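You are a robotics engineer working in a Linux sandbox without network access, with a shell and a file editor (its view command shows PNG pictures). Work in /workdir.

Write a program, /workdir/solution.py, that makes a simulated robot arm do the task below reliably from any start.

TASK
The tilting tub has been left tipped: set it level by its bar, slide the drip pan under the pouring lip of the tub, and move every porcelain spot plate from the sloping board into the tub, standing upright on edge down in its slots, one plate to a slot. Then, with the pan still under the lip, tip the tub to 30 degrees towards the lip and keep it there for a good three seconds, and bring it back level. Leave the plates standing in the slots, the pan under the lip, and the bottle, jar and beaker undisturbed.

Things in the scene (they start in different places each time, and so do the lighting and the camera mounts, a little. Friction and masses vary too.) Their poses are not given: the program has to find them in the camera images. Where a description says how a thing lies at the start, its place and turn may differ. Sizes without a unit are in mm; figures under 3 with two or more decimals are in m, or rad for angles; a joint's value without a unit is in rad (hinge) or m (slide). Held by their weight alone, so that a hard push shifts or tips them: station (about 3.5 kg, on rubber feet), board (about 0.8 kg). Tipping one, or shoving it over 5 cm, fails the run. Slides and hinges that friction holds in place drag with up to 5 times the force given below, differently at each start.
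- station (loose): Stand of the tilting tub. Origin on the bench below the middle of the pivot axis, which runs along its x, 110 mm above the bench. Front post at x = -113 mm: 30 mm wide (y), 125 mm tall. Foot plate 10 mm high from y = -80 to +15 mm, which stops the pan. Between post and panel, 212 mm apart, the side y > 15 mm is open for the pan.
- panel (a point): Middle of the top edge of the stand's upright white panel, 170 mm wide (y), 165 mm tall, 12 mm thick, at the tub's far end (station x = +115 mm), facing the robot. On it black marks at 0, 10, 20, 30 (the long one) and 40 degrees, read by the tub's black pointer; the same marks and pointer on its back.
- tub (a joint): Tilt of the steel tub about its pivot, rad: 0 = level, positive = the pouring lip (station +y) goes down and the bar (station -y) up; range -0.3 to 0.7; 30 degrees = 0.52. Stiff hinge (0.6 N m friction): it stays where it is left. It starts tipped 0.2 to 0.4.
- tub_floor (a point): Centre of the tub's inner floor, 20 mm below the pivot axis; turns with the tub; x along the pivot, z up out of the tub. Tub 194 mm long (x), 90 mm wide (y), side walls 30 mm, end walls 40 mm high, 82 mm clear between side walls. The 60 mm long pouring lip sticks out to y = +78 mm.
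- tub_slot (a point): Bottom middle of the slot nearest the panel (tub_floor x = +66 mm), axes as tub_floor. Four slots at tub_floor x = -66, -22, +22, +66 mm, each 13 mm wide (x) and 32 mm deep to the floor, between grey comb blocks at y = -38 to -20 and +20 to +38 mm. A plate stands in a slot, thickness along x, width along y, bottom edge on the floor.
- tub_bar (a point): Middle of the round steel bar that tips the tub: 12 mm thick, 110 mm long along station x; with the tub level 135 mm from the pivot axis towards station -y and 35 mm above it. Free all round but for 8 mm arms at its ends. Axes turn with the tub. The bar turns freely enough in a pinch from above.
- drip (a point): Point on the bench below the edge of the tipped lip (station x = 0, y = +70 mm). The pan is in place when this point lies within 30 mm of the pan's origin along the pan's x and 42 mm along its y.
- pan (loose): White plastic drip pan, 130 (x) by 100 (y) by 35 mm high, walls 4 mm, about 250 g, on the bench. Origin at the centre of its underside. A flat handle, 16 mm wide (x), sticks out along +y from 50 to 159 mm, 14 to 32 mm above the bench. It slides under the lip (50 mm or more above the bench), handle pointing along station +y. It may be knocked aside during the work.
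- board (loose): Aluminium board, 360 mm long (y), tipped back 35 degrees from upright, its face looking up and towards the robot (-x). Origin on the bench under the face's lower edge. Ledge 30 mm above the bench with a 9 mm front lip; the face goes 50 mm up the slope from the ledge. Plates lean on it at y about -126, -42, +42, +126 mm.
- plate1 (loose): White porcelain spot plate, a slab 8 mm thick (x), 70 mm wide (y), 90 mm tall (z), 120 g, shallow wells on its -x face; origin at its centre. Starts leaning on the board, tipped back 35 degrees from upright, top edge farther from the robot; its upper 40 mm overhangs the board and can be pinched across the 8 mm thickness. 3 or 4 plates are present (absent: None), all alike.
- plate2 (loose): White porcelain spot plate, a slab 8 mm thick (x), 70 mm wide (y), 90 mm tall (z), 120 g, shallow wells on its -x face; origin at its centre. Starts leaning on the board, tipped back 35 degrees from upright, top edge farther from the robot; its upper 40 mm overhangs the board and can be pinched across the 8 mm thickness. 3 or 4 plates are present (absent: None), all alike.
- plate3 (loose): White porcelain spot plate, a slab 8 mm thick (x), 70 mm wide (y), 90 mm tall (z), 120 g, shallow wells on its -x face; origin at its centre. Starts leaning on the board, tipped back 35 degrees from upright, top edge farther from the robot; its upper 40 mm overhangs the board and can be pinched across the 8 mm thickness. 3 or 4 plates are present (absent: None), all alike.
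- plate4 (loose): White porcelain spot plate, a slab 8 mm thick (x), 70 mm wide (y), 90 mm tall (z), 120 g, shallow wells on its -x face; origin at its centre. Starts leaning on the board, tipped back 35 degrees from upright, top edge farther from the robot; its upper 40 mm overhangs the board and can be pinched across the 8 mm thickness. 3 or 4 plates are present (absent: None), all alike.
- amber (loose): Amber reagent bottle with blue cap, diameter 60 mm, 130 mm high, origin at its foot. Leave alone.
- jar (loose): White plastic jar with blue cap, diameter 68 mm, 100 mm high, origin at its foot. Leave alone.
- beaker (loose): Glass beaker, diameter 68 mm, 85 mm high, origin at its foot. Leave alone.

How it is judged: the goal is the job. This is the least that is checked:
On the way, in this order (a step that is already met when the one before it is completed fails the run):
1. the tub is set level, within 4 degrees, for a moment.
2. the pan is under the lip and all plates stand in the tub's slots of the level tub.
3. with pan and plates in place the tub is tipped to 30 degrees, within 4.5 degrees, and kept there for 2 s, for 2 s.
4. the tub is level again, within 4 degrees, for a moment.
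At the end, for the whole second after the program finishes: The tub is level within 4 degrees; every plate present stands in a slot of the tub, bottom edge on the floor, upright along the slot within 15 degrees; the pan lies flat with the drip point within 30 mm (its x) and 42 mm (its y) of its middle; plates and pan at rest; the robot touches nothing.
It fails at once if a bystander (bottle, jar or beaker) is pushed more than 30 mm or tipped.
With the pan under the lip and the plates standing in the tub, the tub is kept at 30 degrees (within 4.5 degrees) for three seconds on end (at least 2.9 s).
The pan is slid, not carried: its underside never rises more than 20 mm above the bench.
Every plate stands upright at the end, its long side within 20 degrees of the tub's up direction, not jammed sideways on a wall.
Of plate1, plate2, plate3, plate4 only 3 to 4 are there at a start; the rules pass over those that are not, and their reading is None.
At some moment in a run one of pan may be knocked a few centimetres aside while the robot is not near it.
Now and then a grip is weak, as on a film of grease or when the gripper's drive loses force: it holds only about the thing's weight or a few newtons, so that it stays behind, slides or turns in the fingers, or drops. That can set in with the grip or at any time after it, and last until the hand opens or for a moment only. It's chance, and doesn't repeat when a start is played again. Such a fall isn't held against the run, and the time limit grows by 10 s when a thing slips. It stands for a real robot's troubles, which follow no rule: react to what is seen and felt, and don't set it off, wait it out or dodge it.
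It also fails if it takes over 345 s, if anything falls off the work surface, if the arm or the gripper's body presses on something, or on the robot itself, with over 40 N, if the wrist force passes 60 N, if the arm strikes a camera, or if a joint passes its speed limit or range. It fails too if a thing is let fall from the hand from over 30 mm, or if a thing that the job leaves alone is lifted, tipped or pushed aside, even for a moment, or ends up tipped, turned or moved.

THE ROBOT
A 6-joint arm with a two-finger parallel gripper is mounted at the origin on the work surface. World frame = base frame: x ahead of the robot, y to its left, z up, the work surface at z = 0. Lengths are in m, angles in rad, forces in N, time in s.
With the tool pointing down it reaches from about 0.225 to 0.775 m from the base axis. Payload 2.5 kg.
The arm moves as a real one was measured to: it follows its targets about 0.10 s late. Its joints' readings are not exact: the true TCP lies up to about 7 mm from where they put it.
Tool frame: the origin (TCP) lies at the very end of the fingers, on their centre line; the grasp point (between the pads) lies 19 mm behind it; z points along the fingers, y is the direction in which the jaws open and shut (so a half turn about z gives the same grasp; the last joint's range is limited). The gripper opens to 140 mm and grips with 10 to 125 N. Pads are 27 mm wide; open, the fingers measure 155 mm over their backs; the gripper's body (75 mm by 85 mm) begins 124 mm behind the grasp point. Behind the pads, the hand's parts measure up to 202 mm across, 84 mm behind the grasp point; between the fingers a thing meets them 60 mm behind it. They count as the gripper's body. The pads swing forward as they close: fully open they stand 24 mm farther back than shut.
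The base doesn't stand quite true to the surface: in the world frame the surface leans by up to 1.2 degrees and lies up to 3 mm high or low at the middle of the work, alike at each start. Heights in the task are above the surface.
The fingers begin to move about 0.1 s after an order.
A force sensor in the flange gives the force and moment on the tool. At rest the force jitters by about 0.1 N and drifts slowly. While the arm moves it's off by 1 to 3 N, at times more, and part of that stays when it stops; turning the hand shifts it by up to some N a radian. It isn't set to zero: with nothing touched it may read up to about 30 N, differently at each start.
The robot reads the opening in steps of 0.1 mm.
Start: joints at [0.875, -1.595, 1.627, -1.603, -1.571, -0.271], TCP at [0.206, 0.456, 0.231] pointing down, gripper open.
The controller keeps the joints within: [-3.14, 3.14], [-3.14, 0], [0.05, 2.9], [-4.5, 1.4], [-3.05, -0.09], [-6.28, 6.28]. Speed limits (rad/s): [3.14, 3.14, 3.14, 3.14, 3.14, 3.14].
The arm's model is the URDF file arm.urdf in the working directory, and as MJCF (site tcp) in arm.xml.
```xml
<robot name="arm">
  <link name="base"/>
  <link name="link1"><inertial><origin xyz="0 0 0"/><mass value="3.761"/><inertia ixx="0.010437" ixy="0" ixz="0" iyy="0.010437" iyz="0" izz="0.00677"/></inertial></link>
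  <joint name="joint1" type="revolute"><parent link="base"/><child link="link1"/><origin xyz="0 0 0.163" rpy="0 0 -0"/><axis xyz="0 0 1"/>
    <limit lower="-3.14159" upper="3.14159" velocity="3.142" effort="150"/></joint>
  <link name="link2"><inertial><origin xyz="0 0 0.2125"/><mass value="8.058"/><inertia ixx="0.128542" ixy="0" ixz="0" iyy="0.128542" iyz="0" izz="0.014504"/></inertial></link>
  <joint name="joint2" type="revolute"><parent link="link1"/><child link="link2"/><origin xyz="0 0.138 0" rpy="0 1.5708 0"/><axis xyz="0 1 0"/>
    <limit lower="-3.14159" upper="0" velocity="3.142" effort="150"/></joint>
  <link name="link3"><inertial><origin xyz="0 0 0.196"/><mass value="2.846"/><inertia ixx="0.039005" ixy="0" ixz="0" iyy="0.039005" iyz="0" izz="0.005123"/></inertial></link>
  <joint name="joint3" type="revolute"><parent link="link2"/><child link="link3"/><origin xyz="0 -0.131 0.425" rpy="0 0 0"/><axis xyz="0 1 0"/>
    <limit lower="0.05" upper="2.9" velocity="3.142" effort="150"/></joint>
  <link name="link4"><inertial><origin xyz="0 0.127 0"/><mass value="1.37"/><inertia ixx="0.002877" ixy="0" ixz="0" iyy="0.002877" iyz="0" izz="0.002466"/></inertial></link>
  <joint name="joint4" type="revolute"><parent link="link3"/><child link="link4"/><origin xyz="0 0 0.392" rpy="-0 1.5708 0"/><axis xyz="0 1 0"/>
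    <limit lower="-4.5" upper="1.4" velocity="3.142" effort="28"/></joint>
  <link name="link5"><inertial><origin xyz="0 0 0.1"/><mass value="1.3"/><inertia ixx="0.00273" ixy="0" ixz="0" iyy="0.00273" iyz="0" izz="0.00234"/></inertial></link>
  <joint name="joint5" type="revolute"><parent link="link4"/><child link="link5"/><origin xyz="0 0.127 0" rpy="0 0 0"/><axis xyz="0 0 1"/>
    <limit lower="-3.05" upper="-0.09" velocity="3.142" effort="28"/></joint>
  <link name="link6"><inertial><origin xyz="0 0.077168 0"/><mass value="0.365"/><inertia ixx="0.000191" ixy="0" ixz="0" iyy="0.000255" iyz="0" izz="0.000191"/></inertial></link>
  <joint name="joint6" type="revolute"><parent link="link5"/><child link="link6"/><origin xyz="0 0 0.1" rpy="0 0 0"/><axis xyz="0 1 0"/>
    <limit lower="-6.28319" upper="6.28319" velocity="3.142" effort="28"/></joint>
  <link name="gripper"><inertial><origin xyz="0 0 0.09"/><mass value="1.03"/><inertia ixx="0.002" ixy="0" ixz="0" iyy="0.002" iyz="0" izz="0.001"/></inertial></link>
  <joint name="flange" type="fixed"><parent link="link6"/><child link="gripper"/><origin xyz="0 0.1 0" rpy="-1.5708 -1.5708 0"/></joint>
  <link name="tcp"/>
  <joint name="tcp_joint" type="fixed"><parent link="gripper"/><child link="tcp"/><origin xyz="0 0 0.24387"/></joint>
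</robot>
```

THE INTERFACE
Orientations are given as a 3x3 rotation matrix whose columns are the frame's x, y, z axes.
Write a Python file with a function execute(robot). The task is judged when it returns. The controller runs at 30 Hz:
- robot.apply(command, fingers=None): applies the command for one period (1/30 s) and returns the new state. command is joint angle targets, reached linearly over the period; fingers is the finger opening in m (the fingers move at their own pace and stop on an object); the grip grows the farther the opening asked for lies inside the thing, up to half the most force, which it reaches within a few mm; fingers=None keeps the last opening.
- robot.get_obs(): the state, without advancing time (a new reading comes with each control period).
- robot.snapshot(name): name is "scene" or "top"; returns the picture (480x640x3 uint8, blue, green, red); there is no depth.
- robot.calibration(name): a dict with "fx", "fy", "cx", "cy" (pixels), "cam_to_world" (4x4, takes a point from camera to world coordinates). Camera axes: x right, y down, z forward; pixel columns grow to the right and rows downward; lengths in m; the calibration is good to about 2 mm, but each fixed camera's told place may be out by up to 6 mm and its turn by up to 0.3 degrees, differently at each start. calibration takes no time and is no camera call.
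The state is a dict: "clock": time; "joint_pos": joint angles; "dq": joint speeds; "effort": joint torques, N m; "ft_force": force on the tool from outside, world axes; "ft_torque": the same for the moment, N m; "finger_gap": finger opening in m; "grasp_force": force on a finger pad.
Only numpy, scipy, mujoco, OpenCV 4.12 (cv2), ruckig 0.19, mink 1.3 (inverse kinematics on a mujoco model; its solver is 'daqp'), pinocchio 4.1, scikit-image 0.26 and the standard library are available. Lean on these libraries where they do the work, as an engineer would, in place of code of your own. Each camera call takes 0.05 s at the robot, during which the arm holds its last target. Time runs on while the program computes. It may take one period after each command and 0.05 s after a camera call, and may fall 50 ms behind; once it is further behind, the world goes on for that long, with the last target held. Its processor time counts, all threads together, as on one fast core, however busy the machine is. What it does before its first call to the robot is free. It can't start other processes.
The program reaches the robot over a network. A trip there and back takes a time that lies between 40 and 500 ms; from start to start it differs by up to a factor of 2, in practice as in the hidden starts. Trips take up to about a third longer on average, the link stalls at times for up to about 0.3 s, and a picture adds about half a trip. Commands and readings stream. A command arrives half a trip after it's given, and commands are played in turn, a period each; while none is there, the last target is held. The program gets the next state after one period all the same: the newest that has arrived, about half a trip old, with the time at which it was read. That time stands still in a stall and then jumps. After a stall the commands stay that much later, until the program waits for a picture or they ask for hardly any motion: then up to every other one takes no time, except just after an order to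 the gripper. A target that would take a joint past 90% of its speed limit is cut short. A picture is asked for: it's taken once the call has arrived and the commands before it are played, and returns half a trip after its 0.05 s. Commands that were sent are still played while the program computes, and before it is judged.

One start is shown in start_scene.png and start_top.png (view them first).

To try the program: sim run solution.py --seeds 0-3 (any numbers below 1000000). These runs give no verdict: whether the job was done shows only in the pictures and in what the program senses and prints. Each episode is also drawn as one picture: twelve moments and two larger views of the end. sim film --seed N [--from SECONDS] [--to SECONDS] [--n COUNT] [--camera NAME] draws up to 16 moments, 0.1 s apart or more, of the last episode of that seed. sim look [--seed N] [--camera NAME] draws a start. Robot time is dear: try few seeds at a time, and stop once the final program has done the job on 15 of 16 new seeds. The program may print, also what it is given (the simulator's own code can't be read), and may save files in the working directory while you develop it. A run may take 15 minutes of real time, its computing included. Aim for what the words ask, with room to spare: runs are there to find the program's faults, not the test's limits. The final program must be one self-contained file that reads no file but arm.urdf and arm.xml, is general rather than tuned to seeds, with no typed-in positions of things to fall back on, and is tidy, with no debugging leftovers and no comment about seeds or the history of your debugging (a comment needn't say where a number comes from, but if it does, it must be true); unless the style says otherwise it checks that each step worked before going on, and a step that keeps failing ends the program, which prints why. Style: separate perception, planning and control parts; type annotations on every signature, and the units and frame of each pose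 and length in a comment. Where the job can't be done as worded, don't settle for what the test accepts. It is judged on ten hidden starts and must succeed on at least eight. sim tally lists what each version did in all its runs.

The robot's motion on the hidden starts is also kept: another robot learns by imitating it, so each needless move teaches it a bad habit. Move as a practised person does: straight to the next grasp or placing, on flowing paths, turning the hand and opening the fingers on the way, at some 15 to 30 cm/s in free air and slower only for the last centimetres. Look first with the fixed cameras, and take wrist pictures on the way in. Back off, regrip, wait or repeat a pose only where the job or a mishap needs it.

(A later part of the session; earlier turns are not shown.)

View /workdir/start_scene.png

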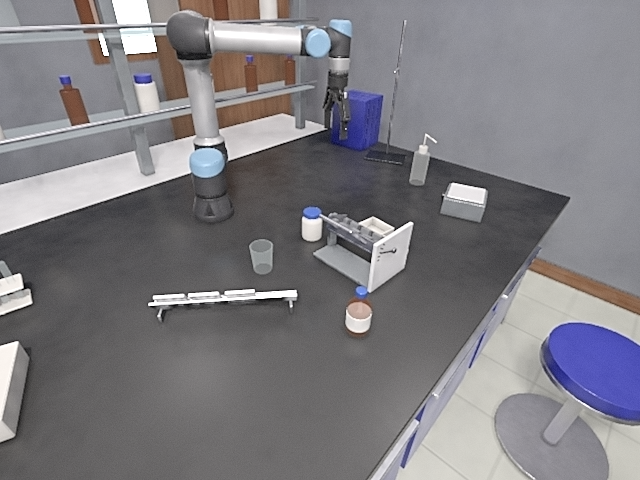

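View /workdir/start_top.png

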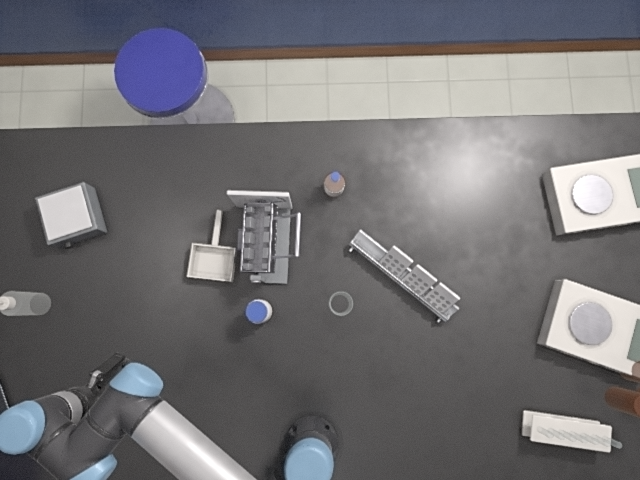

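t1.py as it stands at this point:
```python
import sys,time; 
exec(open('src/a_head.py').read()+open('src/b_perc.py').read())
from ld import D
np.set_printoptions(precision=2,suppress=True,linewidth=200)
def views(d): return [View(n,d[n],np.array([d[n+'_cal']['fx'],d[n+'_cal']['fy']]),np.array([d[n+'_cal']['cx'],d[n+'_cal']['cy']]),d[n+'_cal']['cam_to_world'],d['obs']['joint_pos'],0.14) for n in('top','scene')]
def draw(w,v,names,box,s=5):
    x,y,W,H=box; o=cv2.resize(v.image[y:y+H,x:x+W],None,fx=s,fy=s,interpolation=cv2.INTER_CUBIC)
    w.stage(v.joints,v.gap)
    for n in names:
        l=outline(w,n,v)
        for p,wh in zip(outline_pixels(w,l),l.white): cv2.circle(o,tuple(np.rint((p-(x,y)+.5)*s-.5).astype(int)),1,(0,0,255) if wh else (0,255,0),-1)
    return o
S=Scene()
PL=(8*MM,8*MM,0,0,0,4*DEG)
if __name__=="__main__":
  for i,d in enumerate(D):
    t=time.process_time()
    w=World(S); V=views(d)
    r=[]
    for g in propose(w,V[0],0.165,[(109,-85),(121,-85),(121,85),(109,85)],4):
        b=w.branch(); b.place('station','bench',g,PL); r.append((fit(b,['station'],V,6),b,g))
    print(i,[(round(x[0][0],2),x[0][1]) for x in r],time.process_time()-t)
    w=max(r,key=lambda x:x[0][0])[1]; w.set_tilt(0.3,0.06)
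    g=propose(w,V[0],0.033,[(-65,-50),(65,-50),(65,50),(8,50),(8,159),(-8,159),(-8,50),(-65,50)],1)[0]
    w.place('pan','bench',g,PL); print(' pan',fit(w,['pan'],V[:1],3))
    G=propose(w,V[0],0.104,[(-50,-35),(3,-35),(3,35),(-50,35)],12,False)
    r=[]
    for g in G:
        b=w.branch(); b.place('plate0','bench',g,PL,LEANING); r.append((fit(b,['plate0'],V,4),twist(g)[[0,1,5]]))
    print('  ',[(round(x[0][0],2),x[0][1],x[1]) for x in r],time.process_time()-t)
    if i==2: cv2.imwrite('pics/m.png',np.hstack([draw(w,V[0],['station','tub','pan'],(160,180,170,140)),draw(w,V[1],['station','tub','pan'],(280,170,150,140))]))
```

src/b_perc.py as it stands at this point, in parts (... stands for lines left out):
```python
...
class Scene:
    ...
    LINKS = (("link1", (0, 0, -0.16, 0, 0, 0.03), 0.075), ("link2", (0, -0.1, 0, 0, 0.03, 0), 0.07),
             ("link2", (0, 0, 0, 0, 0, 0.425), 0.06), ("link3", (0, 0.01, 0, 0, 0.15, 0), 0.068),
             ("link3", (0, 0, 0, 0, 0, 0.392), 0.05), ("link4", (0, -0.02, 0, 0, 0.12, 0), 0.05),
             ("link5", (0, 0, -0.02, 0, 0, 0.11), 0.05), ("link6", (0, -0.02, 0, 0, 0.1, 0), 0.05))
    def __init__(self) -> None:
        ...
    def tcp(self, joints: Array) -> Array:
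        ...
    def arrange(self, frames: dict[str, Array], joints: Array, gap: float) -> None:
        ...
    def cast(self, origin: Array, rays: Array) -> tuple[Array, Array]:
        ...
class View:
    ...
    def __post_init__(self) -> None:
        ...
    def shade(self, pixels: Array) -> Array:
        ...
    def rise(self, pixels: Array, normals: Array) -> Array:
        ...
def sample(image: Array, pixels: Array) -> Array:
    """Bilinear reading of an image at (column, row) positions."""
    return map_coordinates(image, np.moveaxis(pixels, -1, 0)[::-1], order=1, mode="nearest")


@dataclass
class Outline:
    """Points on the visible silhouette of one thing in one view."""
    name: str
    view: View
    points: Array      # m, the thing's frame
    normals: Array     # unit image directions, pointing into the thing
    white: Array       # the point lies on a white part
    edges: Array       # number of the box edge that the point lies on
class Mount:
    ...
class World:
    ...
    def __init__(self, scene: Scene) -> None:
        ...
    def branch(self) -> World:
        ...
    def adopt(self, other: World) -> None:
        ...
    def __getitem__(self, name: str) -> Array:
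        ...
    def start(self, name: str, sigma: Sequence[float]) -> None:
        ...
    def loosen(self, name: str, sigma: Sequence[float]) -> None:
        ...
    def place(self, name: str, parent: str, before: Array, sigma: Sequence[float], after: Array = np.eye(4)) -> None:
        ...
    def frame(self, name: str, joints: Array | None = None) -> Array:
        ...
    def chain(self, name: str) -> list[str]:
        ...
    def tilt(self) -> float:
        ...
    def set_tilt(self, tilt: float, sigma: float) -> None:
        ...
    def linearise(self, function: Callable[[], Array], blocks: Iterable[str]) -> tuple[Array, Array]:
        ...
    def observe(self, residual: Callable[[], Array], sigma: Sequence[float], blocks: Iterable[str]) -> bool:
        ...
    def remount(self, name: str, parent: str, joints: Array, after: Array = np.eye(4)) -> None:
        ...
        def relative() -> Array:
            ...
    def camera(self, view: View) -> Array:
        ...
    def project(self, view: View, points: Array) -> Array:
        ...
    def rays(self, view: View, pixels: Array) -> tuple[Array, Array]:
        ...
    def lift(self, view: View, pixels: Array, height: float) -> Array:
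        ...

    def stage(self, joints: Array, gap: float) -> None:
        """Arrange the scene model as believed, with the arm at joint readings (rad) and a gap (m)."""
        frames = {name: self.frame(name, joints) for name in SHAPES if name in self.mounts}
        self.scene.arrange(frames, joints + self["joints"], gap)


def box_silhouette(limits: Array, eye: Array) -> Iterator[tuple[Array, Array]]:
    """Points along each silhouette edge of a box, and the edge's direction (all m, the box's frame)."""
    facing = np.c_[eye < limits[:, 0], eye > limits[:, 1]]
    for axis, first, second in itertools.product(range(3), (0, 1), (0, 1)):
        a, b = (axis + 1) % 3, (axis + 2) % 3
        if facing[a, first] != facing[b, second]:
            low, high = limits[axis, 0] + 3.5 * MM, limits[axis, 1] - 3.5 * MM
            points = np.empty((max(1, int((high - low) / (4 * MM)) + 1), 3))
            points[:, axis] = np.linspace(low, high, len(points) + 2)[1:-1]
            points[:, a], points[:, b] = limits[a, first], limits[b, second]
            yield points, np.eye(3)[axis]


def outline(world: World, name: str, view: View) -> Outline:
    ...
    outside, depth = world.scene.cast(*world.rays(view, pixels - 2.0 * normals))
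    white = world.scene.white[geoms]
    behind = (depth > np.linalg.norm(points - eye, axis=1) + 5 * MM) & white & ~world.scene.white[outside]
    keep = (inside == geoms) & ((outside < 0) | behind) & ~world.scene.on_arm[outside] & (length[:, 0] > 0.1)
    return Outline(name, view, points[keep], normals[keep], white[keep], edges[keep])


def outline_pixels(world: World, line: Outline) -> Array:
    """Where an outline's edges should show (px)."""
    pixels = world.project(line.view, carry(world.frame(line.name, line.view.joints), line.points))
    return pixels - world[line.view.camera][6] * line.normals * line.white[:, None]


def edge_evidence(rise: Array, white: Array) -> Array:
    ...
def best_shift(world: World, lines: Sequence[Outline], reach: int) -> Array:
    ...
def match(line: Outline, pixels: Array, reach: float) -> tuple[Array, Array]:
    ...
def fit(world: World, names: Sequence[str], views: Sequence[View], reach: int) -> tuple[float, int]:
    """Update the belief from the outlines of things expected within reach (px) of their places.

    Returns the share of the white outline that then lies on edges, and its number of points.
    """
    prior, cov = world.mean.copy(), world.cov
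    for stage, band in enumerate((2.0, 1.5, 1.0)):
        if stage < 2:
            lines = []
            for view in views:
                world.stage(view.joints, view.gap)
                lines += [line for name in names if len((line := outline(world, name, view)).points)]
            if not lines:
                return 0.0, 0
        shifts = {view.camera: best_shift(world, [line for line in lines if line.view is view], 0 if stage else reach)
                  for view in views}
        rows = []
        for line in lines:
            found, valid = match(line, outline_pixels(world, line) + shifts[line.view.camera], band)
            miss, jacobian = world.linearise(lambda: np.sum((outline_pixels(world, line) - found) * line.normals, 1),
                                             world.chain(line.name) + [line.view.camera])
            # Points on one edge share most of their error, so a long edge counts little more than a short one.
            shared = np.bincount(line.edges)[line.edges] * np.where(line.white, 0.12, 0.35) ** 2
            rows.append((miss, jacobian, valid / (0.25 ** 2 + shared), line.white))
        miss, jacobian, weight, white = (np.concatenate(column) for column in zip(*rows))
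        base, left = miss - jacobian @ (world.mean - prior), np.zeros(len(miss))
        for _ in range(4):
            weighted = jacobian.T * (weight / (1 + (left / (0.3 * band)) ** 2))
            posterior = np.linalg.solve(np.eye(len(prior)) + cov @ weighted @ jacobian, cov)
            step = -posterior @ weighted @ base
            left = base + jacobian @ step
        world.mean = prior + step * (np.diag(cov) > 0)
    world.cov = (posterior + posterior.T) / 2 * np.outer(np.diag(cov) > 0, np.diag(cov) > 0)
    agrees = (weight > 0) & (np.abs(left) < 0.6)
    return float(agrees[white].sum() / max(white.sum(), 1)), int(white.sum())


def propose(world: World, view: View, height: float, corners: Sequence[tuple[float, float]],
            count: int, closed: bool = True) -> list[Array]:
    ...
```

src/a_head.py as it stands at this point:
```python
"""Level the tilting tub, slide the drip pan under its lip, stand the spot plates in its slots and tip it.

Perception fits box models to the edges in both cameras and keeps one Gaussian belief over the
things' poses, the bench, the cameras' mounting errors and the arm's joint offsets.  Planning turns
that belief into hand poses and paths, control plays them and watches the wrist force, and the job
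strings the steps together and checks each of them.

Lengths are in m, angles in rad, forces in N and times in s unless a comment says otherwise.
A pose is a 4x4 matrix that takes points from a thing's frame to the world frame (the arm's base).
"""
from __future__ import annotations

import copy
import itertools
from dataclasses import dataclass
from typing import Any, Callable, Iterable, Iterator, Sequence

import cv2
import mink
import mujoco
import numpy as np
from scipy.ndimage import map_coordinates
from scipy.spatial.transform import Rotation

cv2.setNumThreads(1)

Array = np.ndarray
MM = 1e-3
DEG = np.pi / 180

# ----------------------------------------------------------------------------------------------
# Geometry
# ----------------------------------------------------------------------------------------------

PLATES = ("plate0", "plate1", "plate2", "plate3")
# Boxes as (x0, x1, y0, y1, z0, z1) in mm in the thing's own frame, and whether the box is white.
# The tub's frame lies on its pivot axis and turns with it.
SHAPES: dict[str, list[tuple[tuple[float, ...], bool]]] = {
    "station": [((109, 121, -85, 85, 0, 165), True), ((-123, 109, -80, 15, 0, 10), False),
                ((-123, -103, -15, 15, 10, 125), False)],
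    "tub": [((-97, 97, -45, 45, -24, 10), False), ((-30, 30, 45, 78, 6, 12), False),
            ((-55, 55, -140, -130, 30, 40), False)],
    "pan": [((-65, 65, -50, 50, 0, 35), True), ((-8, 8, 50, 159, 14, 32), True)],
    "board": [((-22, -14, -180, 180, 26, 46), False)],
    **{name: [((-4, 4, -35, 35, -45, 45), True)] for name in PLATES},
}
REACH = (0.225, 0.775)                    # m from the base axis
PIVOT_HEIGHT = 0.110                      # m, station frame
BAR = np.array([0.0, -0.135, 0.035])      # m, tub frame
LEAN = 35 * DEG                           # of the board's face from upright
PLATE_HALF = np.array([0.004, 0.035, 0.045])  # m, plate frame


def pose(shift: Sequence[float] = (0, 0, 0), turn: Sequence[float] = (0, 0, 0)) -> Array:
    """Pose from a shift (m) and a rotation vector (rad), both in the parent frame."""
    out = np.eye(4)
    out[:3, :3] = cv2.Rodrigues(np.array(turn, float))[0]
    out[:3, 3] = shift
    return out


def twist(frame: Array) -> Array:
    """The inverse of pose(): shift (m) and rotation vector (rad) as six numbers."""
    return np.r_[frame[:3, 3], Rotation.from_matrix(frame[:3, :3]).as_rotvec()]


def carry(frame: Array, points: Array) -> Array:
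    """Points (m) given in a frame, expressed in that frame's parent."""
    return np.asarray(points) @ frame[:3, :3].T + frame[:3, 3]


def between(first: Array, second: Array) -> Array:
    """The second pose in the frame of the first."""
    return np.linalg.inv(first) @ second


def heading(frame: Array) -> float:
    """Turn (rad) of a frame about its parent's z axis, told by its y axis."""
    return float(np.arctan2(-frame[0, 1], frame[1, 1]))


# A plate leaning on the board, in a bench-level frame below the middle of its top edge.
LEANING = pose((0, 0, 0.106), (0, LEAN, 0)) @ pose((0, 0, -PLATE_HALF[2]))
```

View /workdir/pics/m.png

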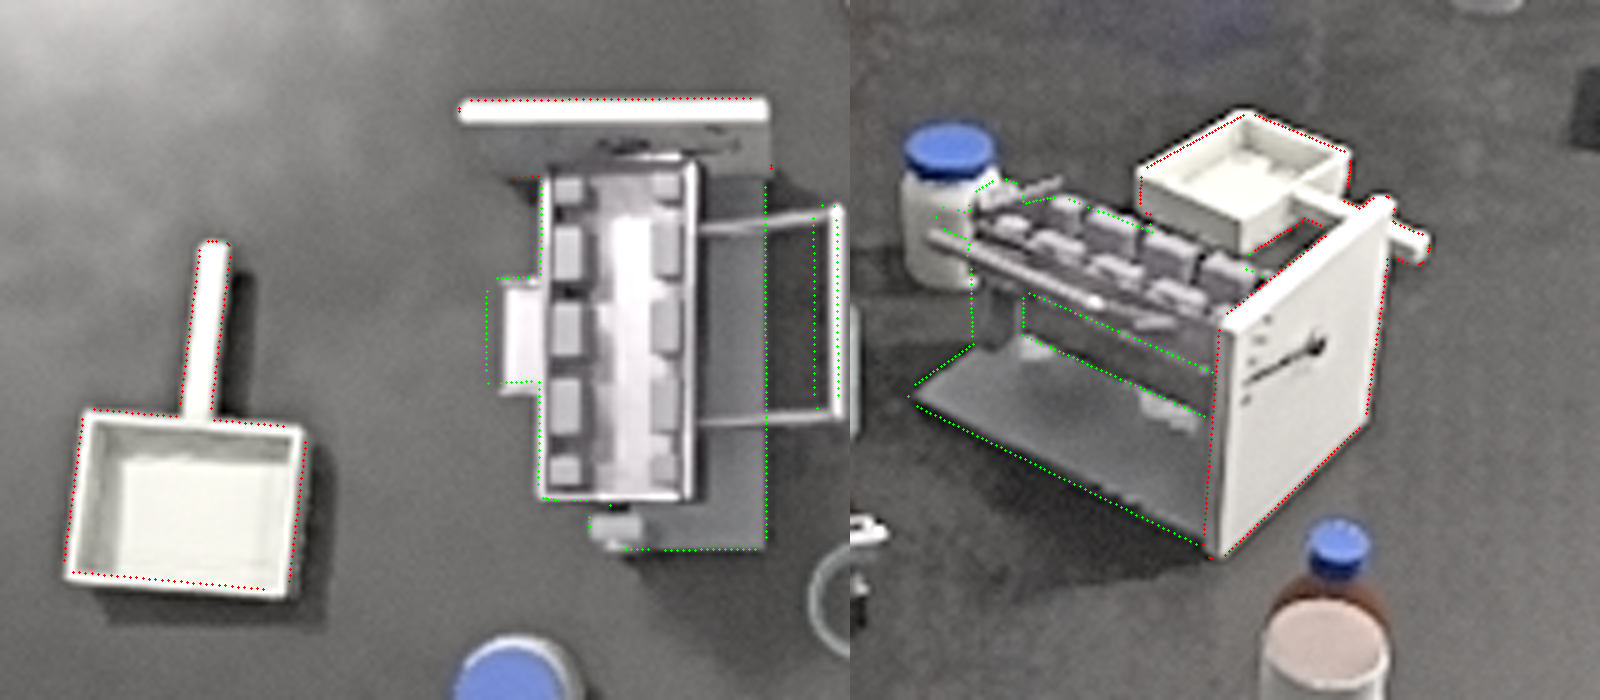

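```bash
cd /workdir; python - <<'E'
s=open('src/b_perc.py').read()
a=s.index('def box_silhouette'); b=s.index('def outline_pixels')
s=s[:a]+'''@functools.cache
def box_edges(name: str) -> tuple[Array, ...]:
    """Points along all box edges of a thing (m, its own frame).

    With each come its edge's number, its box's number, and for both faces that meet there the
    outward normal and the step across that face.
    """
    rows = []
    for box, (limits, _) in enumerate(SHAPES[name]):
        limits = np.reshape(limits, (3, 2)) * MM
        size = np.diag(np.ptp(limits, axis=1))
        for axis, first, second in itertools.product(range(3), (0, 1), (0, 1)):
            a, b = (axis + 1) % 3, (axis + 2) % 3
            count = max(1, int(size[axis, axis] / (4 * MM)) - 1)
            points = np.empty((count, 3))
            points[:, axis] = limits[axis].mean() + 4 * MM * (np.arange(count) - (count - 1) / 2)
            points[:, a], points[:, b] = limits[a, first], limits[b, second]
            normals = [np.eye(3)[a] * (2 * first - 1), np.eye(3)[b] * (2 * second - 1)]
            across = [size[b] * (1 - 2 * second), size[a] * (1 - 2 * first)]
            rows += [(point, 12 * box + 4 * axis + 2 * first + second, box, normals, across) for point in points]
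    return tuple(np.array(column) for column in zip(*rows))


def outline(world: World, name: str, view: View) -> Outline:
    """The edges of a thing that should show in a view; the scene must be staged.

    These are its silhouette, and on white parts the rim of the top face, which is the brightest.
    """
    frame, scene = world.frame(name, view.joints), world.scene
    eye = carry(np.linalg.inv(frame), world.camera(view)[:3, 3])
    points, edges, boxes, faces, across = box_edges(name)
    geoms = scene.model.geom(f"{name}_0").id + boxes
    facing = np.einsum("nfk,nk->nf", faces, eye - points) > 0
    on_top = facing & (faces @ frame[2, :3] > 0.72)
    crease = facing.all(1)
    keep = np.where(crease, on_top.any(1) & scene.white[geoms], facing.any(1))
    points, edges, geoms, faces, across, facing, on_top, crease = (
        column[keep] for column in (points, edges, geoms, faces, across, facing, on_top, crease))
    row, face = np.arange(len(points)), np.where(crease, on_top.argmax(1), facing.argmax(1))
    pixels, ahead, over, under = (world.project(view, carry(frame, points + step)) for step in (
        0, MM * np.cross(faces[:, 0], faces[:, 1]), across[row, face], across[row, 1 - face]))
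    normals = (ahead - pixels) @ np.array([[0, 1], [-1, 0]])
    length = np.linalg.norm(normals, axis=1)
    normals *= (np.sign(np.sum(normals * (over - pixels), 1)) / length)[:, None]
    width, side = np.sum(normals * (over - pixels), 1), -np.sum(normals * (under - pixels), 1) * crease
    inside, _ = scene.cast(*world.rays(view, pixels + 0.7 * normals))
    outside, depth = scene.cast(*world.rays(view, pixels - 2.0 * normals))
    white, bright = scene.white[geoms], scene.white[geoms] & on_top.any(1)
    behind = (depth > np.linalg.norm(points - eye, axis=1) + 5 * MM) & white & ~scene.white[outside]
    clear = (outside < 0) | (behind & ~scene.on_arm[outside]) | (crease & (outside == geoms))
    keep = (inside == geoms) & clear & (length > 0.12) & (bright | (width > 3))
    # A side face under 3 px wide blurs into the rim above it.
    sigma = np.where(white, np.where(bright, 0.12, 0.2), 0.35) + np.where(side < 3, 0.3 * side, 0.1)
    return Outline(name, view, *(column[keep] for column in (points, normals, white, bright & (side < 3), sigma, edges)))


'''+s[b:]
s=s.replace('''    edges: Array       # number''','''    plain: Array       # it parts a white top face from the background, so it shows in any light
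    sigma: Array       # px, error that it shares with the rest of its edge
    edges: Array       # number''')
s=s.replace('''np.where(line.white, 0.12, 0.35) ** 2''','line.sigma ** 2').replace('(0.25 ** 2 + shared), line.white))','(0.25 ** 2 + shared), line.plain))')
s=s.replace('miss, jacobian, weight, white =','miss, jacobian, weight, plain =').replace('agrees[white].sum() / max(white.sum(), 1)), int(white.sum())','agrees[plain].sum() / max(plain.sum(), 1)), int(plain.sum())')
open('src/b_perc.py','w').write(s)
s=open('src/a_head.py').read()
s=s.replace('import itertools','import functools\nimport itertools').replace('[((-22, -14, -180, 180, 26, 46), False)]','[((4, 10, -180, 180, -51, 5), False), ((-12, 4, -180, 180, -51, -36), False)]')
open('src/a_head.py','w').write(s)
E
cat > t2.py <<'E'
from t1 import *
import collections
st=collections.defaultdict(list)
for i,d in enumerate(D):
    t=time.process_time()
    w=World(S); V=views(d)
    r=[]
    for g in propose(w,V[0],0.165,[(109,-85),(121,-85),(121,85),(109,85)],6):
        if np.dot(g[:2,0],g[:2,3])<0: continue
        b=w.branch(); b.place('station','bench',g,PL); r.append((fit(b,['station'],V,6),b,g))
    w=max(r,key=lambda x:x[0][0])[1]; w.set_tilt(0.3,0.06)
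    g=propose(w,V[0],0.033,[(-65,-50),(65,-50),(65,50),(8,50),(8,159),(-8,159),(-8,50),(-65,50)],1)[0]
    w.place('pan','bench',g,PL); pf=fit(w,['pan'],V,4)
    G=propose(w,V[0],0.104,[(-50,-35),(3,-35),(3,35),(-50,35)],14,False)
    k=0; rr=[]
    for g in G:
        if np.dot(g[:2,0],g[:2,3])/np.linalg.norm(g[:2,3])<0.8 or k>3 or g[0,3]<.2: continue
        b=w.branch(); b.place(f'plate{k}','bench',g,(8*MM,8*MM,3*MM,0,0,4*DEG),LEANING); b.place('board',f'plate{k}',np.eye(4),[0]*6); f=fit(b,[f'plate{k}'],V,3); rr.append(f)
        if f[0]>0.6 and f[1]>30: w=b;k+=1
    print(i,[(round(x[0][0],2),x[0][1]) for x in r],pf,np.array(rr).T.tolist() and [(round(a,2),b) for a,b in rr],round(time.process_time()-t,2))
    print('   ',w['top']*[1e3,1e3,1e3,57,57,57,1],w['scene']*[1e3,1e3,1e3,57,57,57,1],w['bench'][2:5]*[1e3,57,57])
    f0=w.frame('plate0'); print('   ',[np.round(twist(between(f0,w.frame(f'plate{j}')))[:3]*1e3,1) for j in range(1,k)],[round(w[f'plate{j}'][2]*1e3,1) for j in range(k)])
    N=['station','pan']+[f'plate{j}' for j in range(k)]
    for v in V:
        w.stage(v.joints,v.gap)
        for n in N:
            l=outline(w,n,v)
            if not len(l.points): continue
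            p=outline_pixels(w,l); f,ok=match(l,p,1.5); m=np.sum((p-f)*l.normals,1)
            for e in set(l.edges):
                s=(l.edges==e)&ok
                if s.sum()>3: st[(v.camera,n[:5],int(e))].append((np.median(m[s]),l.sigma[s].mean(),s.sum()))
    if i==2: cv2.imwrite('pics/m.png',np.vstack([draw(w,V[0],N,(160,180,320,150)),draw(w,V[1],N,(130,180,320,150))]))
for k in sorted(st):
    a=np.array(st[k]); print(k,len(a),'mean %.2f sd %.2f sig %.2f n %d'%(a[:,0].mean(),a[:,0].std(),a[:,1].mean(),a[:,2].mean()))
E
export OMP_NUM_THREADS=1 OPENBLAS_NUM_THREADS=1; python t2.py
```

View /workdir/pics/m.png

```text
0 [(0.98, 84)] (0.9014778325123153, 203) [(0.97, 36), (1.0, 36), (1.0, 35), (1.0, 34)] 2.48
    [ 2.08 -1.41 -1.78 -0.    0.15  0.06  0.15] [ 0.32 -3.5   0.39  0.04 -0.01 -0.06  0.02] [-2.07  1.28  0.51]
    [array([  0.6, -83.3,  -0.2]), array([-0.4, 86.5, -0.1]), array([   1.1, -163.6,   -0.2])] [np.float64(1.1), np.float64(0.6), np.float64(1.2), np.float64(0.3)]
1 [(0.95, 84)] (0.7876106194690266, 226) [(0.94, 34), (0.94, 36), (0.94, 36), (0.97, 34)] 0.91
    [ 4.48  1.1   0.59 -0.14  0.04  0.25  0.14] [ 4.79 -0.9   2.5  -0.27 -0.05 -0.02  0.25] [0.67 1.54 0.36]
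    [array([-11.9,  82.5,  10.7]), array([-12. , 168.9,  10.4]), array([-11.7, -80.4,  11.5])] [np.float64(-10.6), np.float64(5.0), np.float64(4.8), np.float64(5.6)]
2 [(0.95, 85)] (0.8849557522123894, 226) [(1.0, 36), (1.0, 35), (1.0, 2)] 0.9
    [-0.78  0.08  1.6  -0.03 -0.06 -0.06  0.25] [-0.62 -1.07 -3.1  -0.02  0.02  0.04  0.1 ] [-0.49  0.76  0.23]
    [array([  0.5, -80.7,   0.1])] [np.float64(-0.1), np.float64(-0.3)]
3 [(0.46, 85), (1.0, 84), (0.48, 85)] (0.8042553191489362, 235) [(1.0, 35), (1.0, 35), (1.0, 35)] 1.62
    [-1.23 -1.34 -3.12 -0.    0.   -0.13  0.14] [-1.02  1.41  1.1  -0.09  0.1   0.01 -0.02] [-0.69  1.22  0.19]
    [array([ -0.5, -87.4,  -0.1]), array([  -1.6, -249.3,   -0.6])] [np.float64(1.2), np.float64(1.4), np.float64(1.6)]
4 [(0.95, 84)] (0.6009852216748769, 203) [(1.0, 35), (1.0, 36), (1.0, 34)] 1.6
    [ 0.06  1.79  1.03 -0.14 -0.03 -0.03  0.13] [ 1.04 -0.16 -4.76 -0.12  0.05  0.03  0.08] [-0.71  1.28  0.46]
    [array([-0.6, 87.9, -0.7]), array([  0.2, -83.5,  -0.2])] [np.float64(2.4), np.float64(2.1), np.float64(2.1)]
5 [(0.98, 85)] (0.8541666666666666, 240) [(1.0, 36), (1.0, 36), (1.0, 36), (0.0, 0)] 1.04
    [ 0.02 -1.52 -1.04 -0.01  0.01 -0.16  0.11] [-0.77 -1.31 -0.39 -0.03  0.13  0.03  0.14] [-1.13  1.    0.16]
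    [array([-0.1, 85.4, -0.3]), array([  0.1, -82. ,   0.4])] [np.float64(1.3), np.float64(1.1), np.float64(1.6)]
6 [(0.86, 85), (0.47, 86), (0.45, 86)] (0.7184873949579832, 238) [(1.0, 35), (1.0, 35), (1.0, 34)] 1.48
    [-0.7  -0.68  0.21  0.01 -0.04 -0.02  0.1 ] [-1.09 -0.45 -0.78 -0.06 -0.02  0.02  0.03] [-0.31  0.99  0.29]
    [array([   0.2, -162.6,   -0.3]), array([   0.2, -252.4,   -0.1])] [np.float64(0.7), np.float64(0.4), np.float64(0.6)]
7 [(0.96, 84), (0.96, 84), (0.93, 84)] (0.5870646766169154, 201) [(1.0, 35), (1.0, 35), (0.0, 1)] 1.08
    [-0.25  0.48 -0.05 -0.08 -0.02  0.1   0.08] [-0.38 -0.87 -4.08 -0.1  -0.09 -0.06  0.19] [-1.33  1.17  0.63]
    [array([-0.2, 83.3, -0.4])] [np.float64(3.6), np.float64(3.4)]
8 [(0.94, 85)] (0.7747747747747747, 222) [(1.0, 36), (1.0, 36), (1.0, 34), (1.0, 34)] 1.59
    [-0.21 -1.8   0.58  0.04 -0.01 -0.11  0.27] [-2.15 -3.28 -3.11  0.07  0.    0.02  0.06] [-1.84  0.82  0.29]
    [array([  0.3, -81.8,   0.3]), array([   0.4, -163.9,    0.3]), array([   0.7, -252.3,    0.4])] [np.float64(1.7), np.float64(1.8), np.float64(1.7), np.float64(1.6)]
9 [(0.78, 85)] (0.6383928571428571, 224) [(1.0, 35), (1.0, 36), (1.0, 34), (1.0, 34)] 0.93
    [ 1.87  1.83  2.61 -0.16 -0.06 -0.08  0.09] [ 2.24 -0.97 -2.52 -0.2   0.13  0.11  0.15] [0.3  1.13 0.54]
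    [array([-0.1, 89. ,  0.2]), array([  0.1, -78.3,  -0.5]), array([   0.3, -165.9,   -0.6])] [np.float64(1.2), np.float64(1.5), np.float64(0.8), np.float64(0.6)]
10 [(0.96, 84)] (0.8225108225108225, 231) [(1.0, 36), (1.0, 36), (1.0, 35), (1.0, 34)] 1.14
    [-1.36 -1.36 -0.64  0.05 -0.   -0.04  0.12] [-1.7   0.73 -0.02 -0.03 -0.02 -0.01 -0.02] [-0.1   1.   -0.02]
    [array([-0.5, 84.9, -0.2]), array([  0.4, -78.3,   0.2]), array([   0.7, -162.2,    0.1])] [np.float64(0.3), np.float64(0.4), np.float64(0.2), np.float64(-0.0)]
11 [(0.99, 85)] (0.7280334728033473, 239) [(1.0, 36), (1.0, 34), (1.0, 34), (0.0, 0)] 1.42
    [-0.42 -0.87 -1.58 -0.02  0.02 -0.07  0.15] [-0.32 -1.63 -0.28  0.03  0.07 -0.02  0.03] [-1.42  0.89  0.25]
    [array([   1.3, -171.6,    1.3]), array([   1.8, -253.6,    1.6])] [np.float64(0.5), np.float64(0.8), np.float64(0.7)]
12 [(0.92, 84), (0.92, 84), (0.83, 84)] (0.6111111111111112, 234) [(0.97, 36), (1.0, 35), (1.0, 35), (0.97, 35)] 1.64
    [-0.58 -1.52 -3.09  0.02  0.06 -0.18  0.16] [-0.44 -1.99 -1.2   0.12  0.16  0.01  0.07] [-2.49  0.67  0.12]
    [array([-0. , 89. ,  0.3]), array([ -0.1, -82.5,  -0.3]), array([  -0.2, -169.6,   -0.9])] [np.float64(0.3), np.float64(0.6), np.float64(0.1), np.float64(-0.3)]
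13 [(0.94, 84), (0.9, 84), (0.75, 85)] (0.9315068493150684, 219) [(1.0, 35), (1.0, 35), (1.0, 34), (1.0, 35)] 1.33
    [ 0.6   1.24  0.58 -0.1   0.06 -0.    0.14] [ 1.52 -1.17 -3.29 -0.01  0.07  0.    0.18] [-0.92  1.04  0.12]
    [array([-0.2, 84.7, -0.4]), array([  0.1, -84. ,   0.3]), array([   0.1, -172.3,    0.7])] [np.float64(1.8), np.float64(1.6), np.float64(2.0), np.float64(2.3)]
14 [(1.0, 84), (0.87, 85)] (0.6954314720812182, 197) [(1.0, 35), (0.97, 36), (0.97, 36)] 1.53
    [ 0.15 -0.8  -3.5  -0.04 -0.03 -0.    0.22] [ 0.73  0.06  0.64 -0.12  0.03 -0.01  0.04] [-1.41  0.92 -0.04]
    [array([-0.2, 81.8, -0.3]), array([ -0.5, 170.5,  -0.5])] [np.float64(-0.5), np.float64(-0.6), np.float64(-0.6)]
15 [(1.0, 84), (0.5, 86), (0.68, 85)] (0.6055555555555555, 180) [(1.0, 35), (0.97, 36), (1.0, 34), (0.45, 31)] 1.13
    [ 0.22 -1.08 -3.72 -0.02  0.02 -0.01  0.1 ] [ 0.39 -0.78  0.37 -0.05  0.02 -0.03  0.09] [-1.9   0.92  0.14]
    [array([-0.1, 88.5, -0. ]), array([  0. , -78. ,   0.3])] [np.float64(-0.2), np.float64(-0.1), np.float64(0.1)]
16 [(0.94, 84), (0.87, 84), (0.85, 84)] (0.6946902654867256, 226) [(1.0, 35), (1.0, 35), (1.0, 34)] 1.68
    [-1.77 -1.23  0.39  0.02 -0.11 -0.05  0.15] [-3.74 -1.9  -5.44 -0.03 -0.13  0.03  0.12] [-2.02  1.26  0.49]
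    [array([ -0.6, -85. ,  -0.6]), array([  -1.2, -164.6,   -1.1])] [np.float64(2.1), np.float64(2.0), np.float64(1.9)]
17 [(0.89, 85), (0.35, 86), (0.34, 86)] (0.9955357142857143, 224) [(1.0, 36), (1.0, 34), (0.97, 34), (0.0, 0)] 1.14
    [ 0.87 -1.86  0.76  0.02  0.08 -0.02  0.17] [-0.96 -3.87  0.26  0.07 -0.02 -0.03  0.13] [-1.12  1.35  0.34]
    [array([  -0.2, -166.1,    0.1]), array([  -0.5, -254.4,   -0. ])] [np.float64(1.8), np.float64(2.0), np.float64(2.0)]
18 [(0.95, 84), (0.48, 86), (0.43, 86)] (0.7990430622009569, 209) [(1.0, 35), (0.97, 36), (1.0, 34)] 1.7
    [ 0.14 -2.1  -1.96  0.1  -0.02 -0.02  0.25] [-0.33 -1.18  2.43 -0.01 -0.01  0.03 -0.07] [-0.81  0.78  0.26]
    [array([   0.6, -165.5,   -0.3]), array([   0.5, -253.6,    0. ])] [np.float64(-0.9), np.float64(-1.5), np.float64(-1.2)]
19 [(0.8, 85)] (0.7172995780590717, 237) [(0.97, 35), (0.97, 35)] 0.79
    [ 0.07  0.93 -3.04 -0.18  0.01 -0.01  0.05] [ 1.88 -0.43 -1.95 -0.11  0.12 -0.06  0.04] [-1.92  1.    0.28]
    [array([-0.5, 84.4, -1. ])] [np.float64(1.8), np.float64(1.3)]
('scene', 'pan', 1) 20 mean 0.13 sd 0.12 sig 0.12 n 24
('scene', 'pan', 2) 9 mean -0.01 sd 0.12 sig 0.20 n 10
('scene', 'pan', 3) 18 mean 0.77 sd 0.25 sig 0.23 n 16
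('scene', 'pan', 5) 5 mean -0.18 sd 0.45 sig 0.20 n 16
('scene', 'pan', 6) 20 mean 0.18 sd 0.16 sig 0.12 n 23
('scene', 'pan', 7) 9 mean 0.88 sd 0.24 sig 0.22 n 22
('scene', 'pan', 9) 9 mean 0.05 sd 0.18 sig 0.20 n 5
('scene', 'pan', 10) 6 mean 0.06 sd 0.15 sig 0.20 n 7
('scene', 'pan', 17) 11 mean -0.23 sd 0.12 sig 0.20 n 13
('scene', 'pan', 18) 15 mean -0.00 sd 0.17 sig 0.12 n 14
('scene', 'pan', 19) 14 mean 0.45 sd 0.37 sig 0.22 n 15
('scene', 'plate', 5) 16 mean -0.43 sd 0.90 sig 0.20 n 9
('scene', 'plate', 6) 64 mean -0.01 sd 0.05 sig 0.12 n 16
('scene', 'plate', 7) 64 mean -0.06 sd 0.25 sig 0.22 n 15
('scene', 'plate', 10) 4 mean 0.05 sd 0.90 sig 0.20 n 5
('scene', 'plate', 11) 4 mean -0.19 sd 1.00 sig 0.20 n 5
('scene', 'stati', 5) 20 mean -0.53 sd 0.31 sig 0.20 n 36
('scene', 'stati', 6) 20 mean -0.05 sd 0.07 sig 0.12 n 30
('scene', 'stati', 7) 20 mean 0.15 sd 0.20 sig 0.22 n 40
('scene', 'stati', 8) 20 mean -0.14 sd 0.31 sig 0.20 n 29
('scene', 'stati', 11) 16 mean -0.35 sd 0.36 sig 0.20 n 28
('scene', 'stati', 15) 20 mean -0.07 sd 0.55 sig 0.35 n 32
('scene', 'stati', 18) 20 mean -0.81 sd 0.27 sig 0.35 n 15
('scene', 'stati', 30) 17 mean -0.13 sd 0.21 sig 0.35 n 5
('scene', 'stati', 32) 20 mean -0.65 sd 0.49 sig 0.35 n 12
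('scene', 'stati', 35) 13 mean -0.81 sd 0.64 sig 0.35 n 6
('top', 'pan', 1) 20 mean 0.43 sd 0.27 sig 0.25 n 30
('top', 'pan', 3) 20 mean 0.28 sd 0.12 sig 0.12 n 25
('top', 'pan', 6) 20 mean 0.03 sd 0.04 sig 0.12 n 24
('top', 'pan', 7) 17 mean 0.73 sd 0.23 sig 0.85 n 20
('top', 'pan', 18) 20 mean -0.06 sd 0.05 sig 0.12 n 26
('top', 'pan', 19) 20 mean 0.67 sd 0.28 sig 0.57 n 26
('top', 'plate', 4) 21 mean 0.56 sd 0.42 sig 0.20 n 9
('top', 'plate', 6) 31 mean 0.50 sd 0.19 sig 0.22 n 14
('top', 'plate', 7) 64 mean 0.02 sd 0.03 sig 0.12 n 16
('top', 'plate', 8) 61 mean -0.04 sd 0.07 sig 0.20 n 18
('top', 'plate', 9) 18 mean -0.14 sd 0.12 sig 0.20 n 20
('top', 'stati', 4) 19 mean -0.77 sd 0.26 sig 0.20 n 5
('top', 'stati', 6) 20 mean -0.08 sd 0.12 sig 0.22 n 39
('top', 'stati', 7) 20 mean -0.07 sd 0.03 sig 0.12 n 41
('top', 'stati', 13) 1 mean -1.16 sd 0.00 sig 0.35 n 52
('top', 'stati', 18) 1 mean -1.13 sd 0.00 sig 0.35 n 15
('top', 'stati', 30) 1 mean 0.84 sd 0.00 sig 0.35 n 5
```

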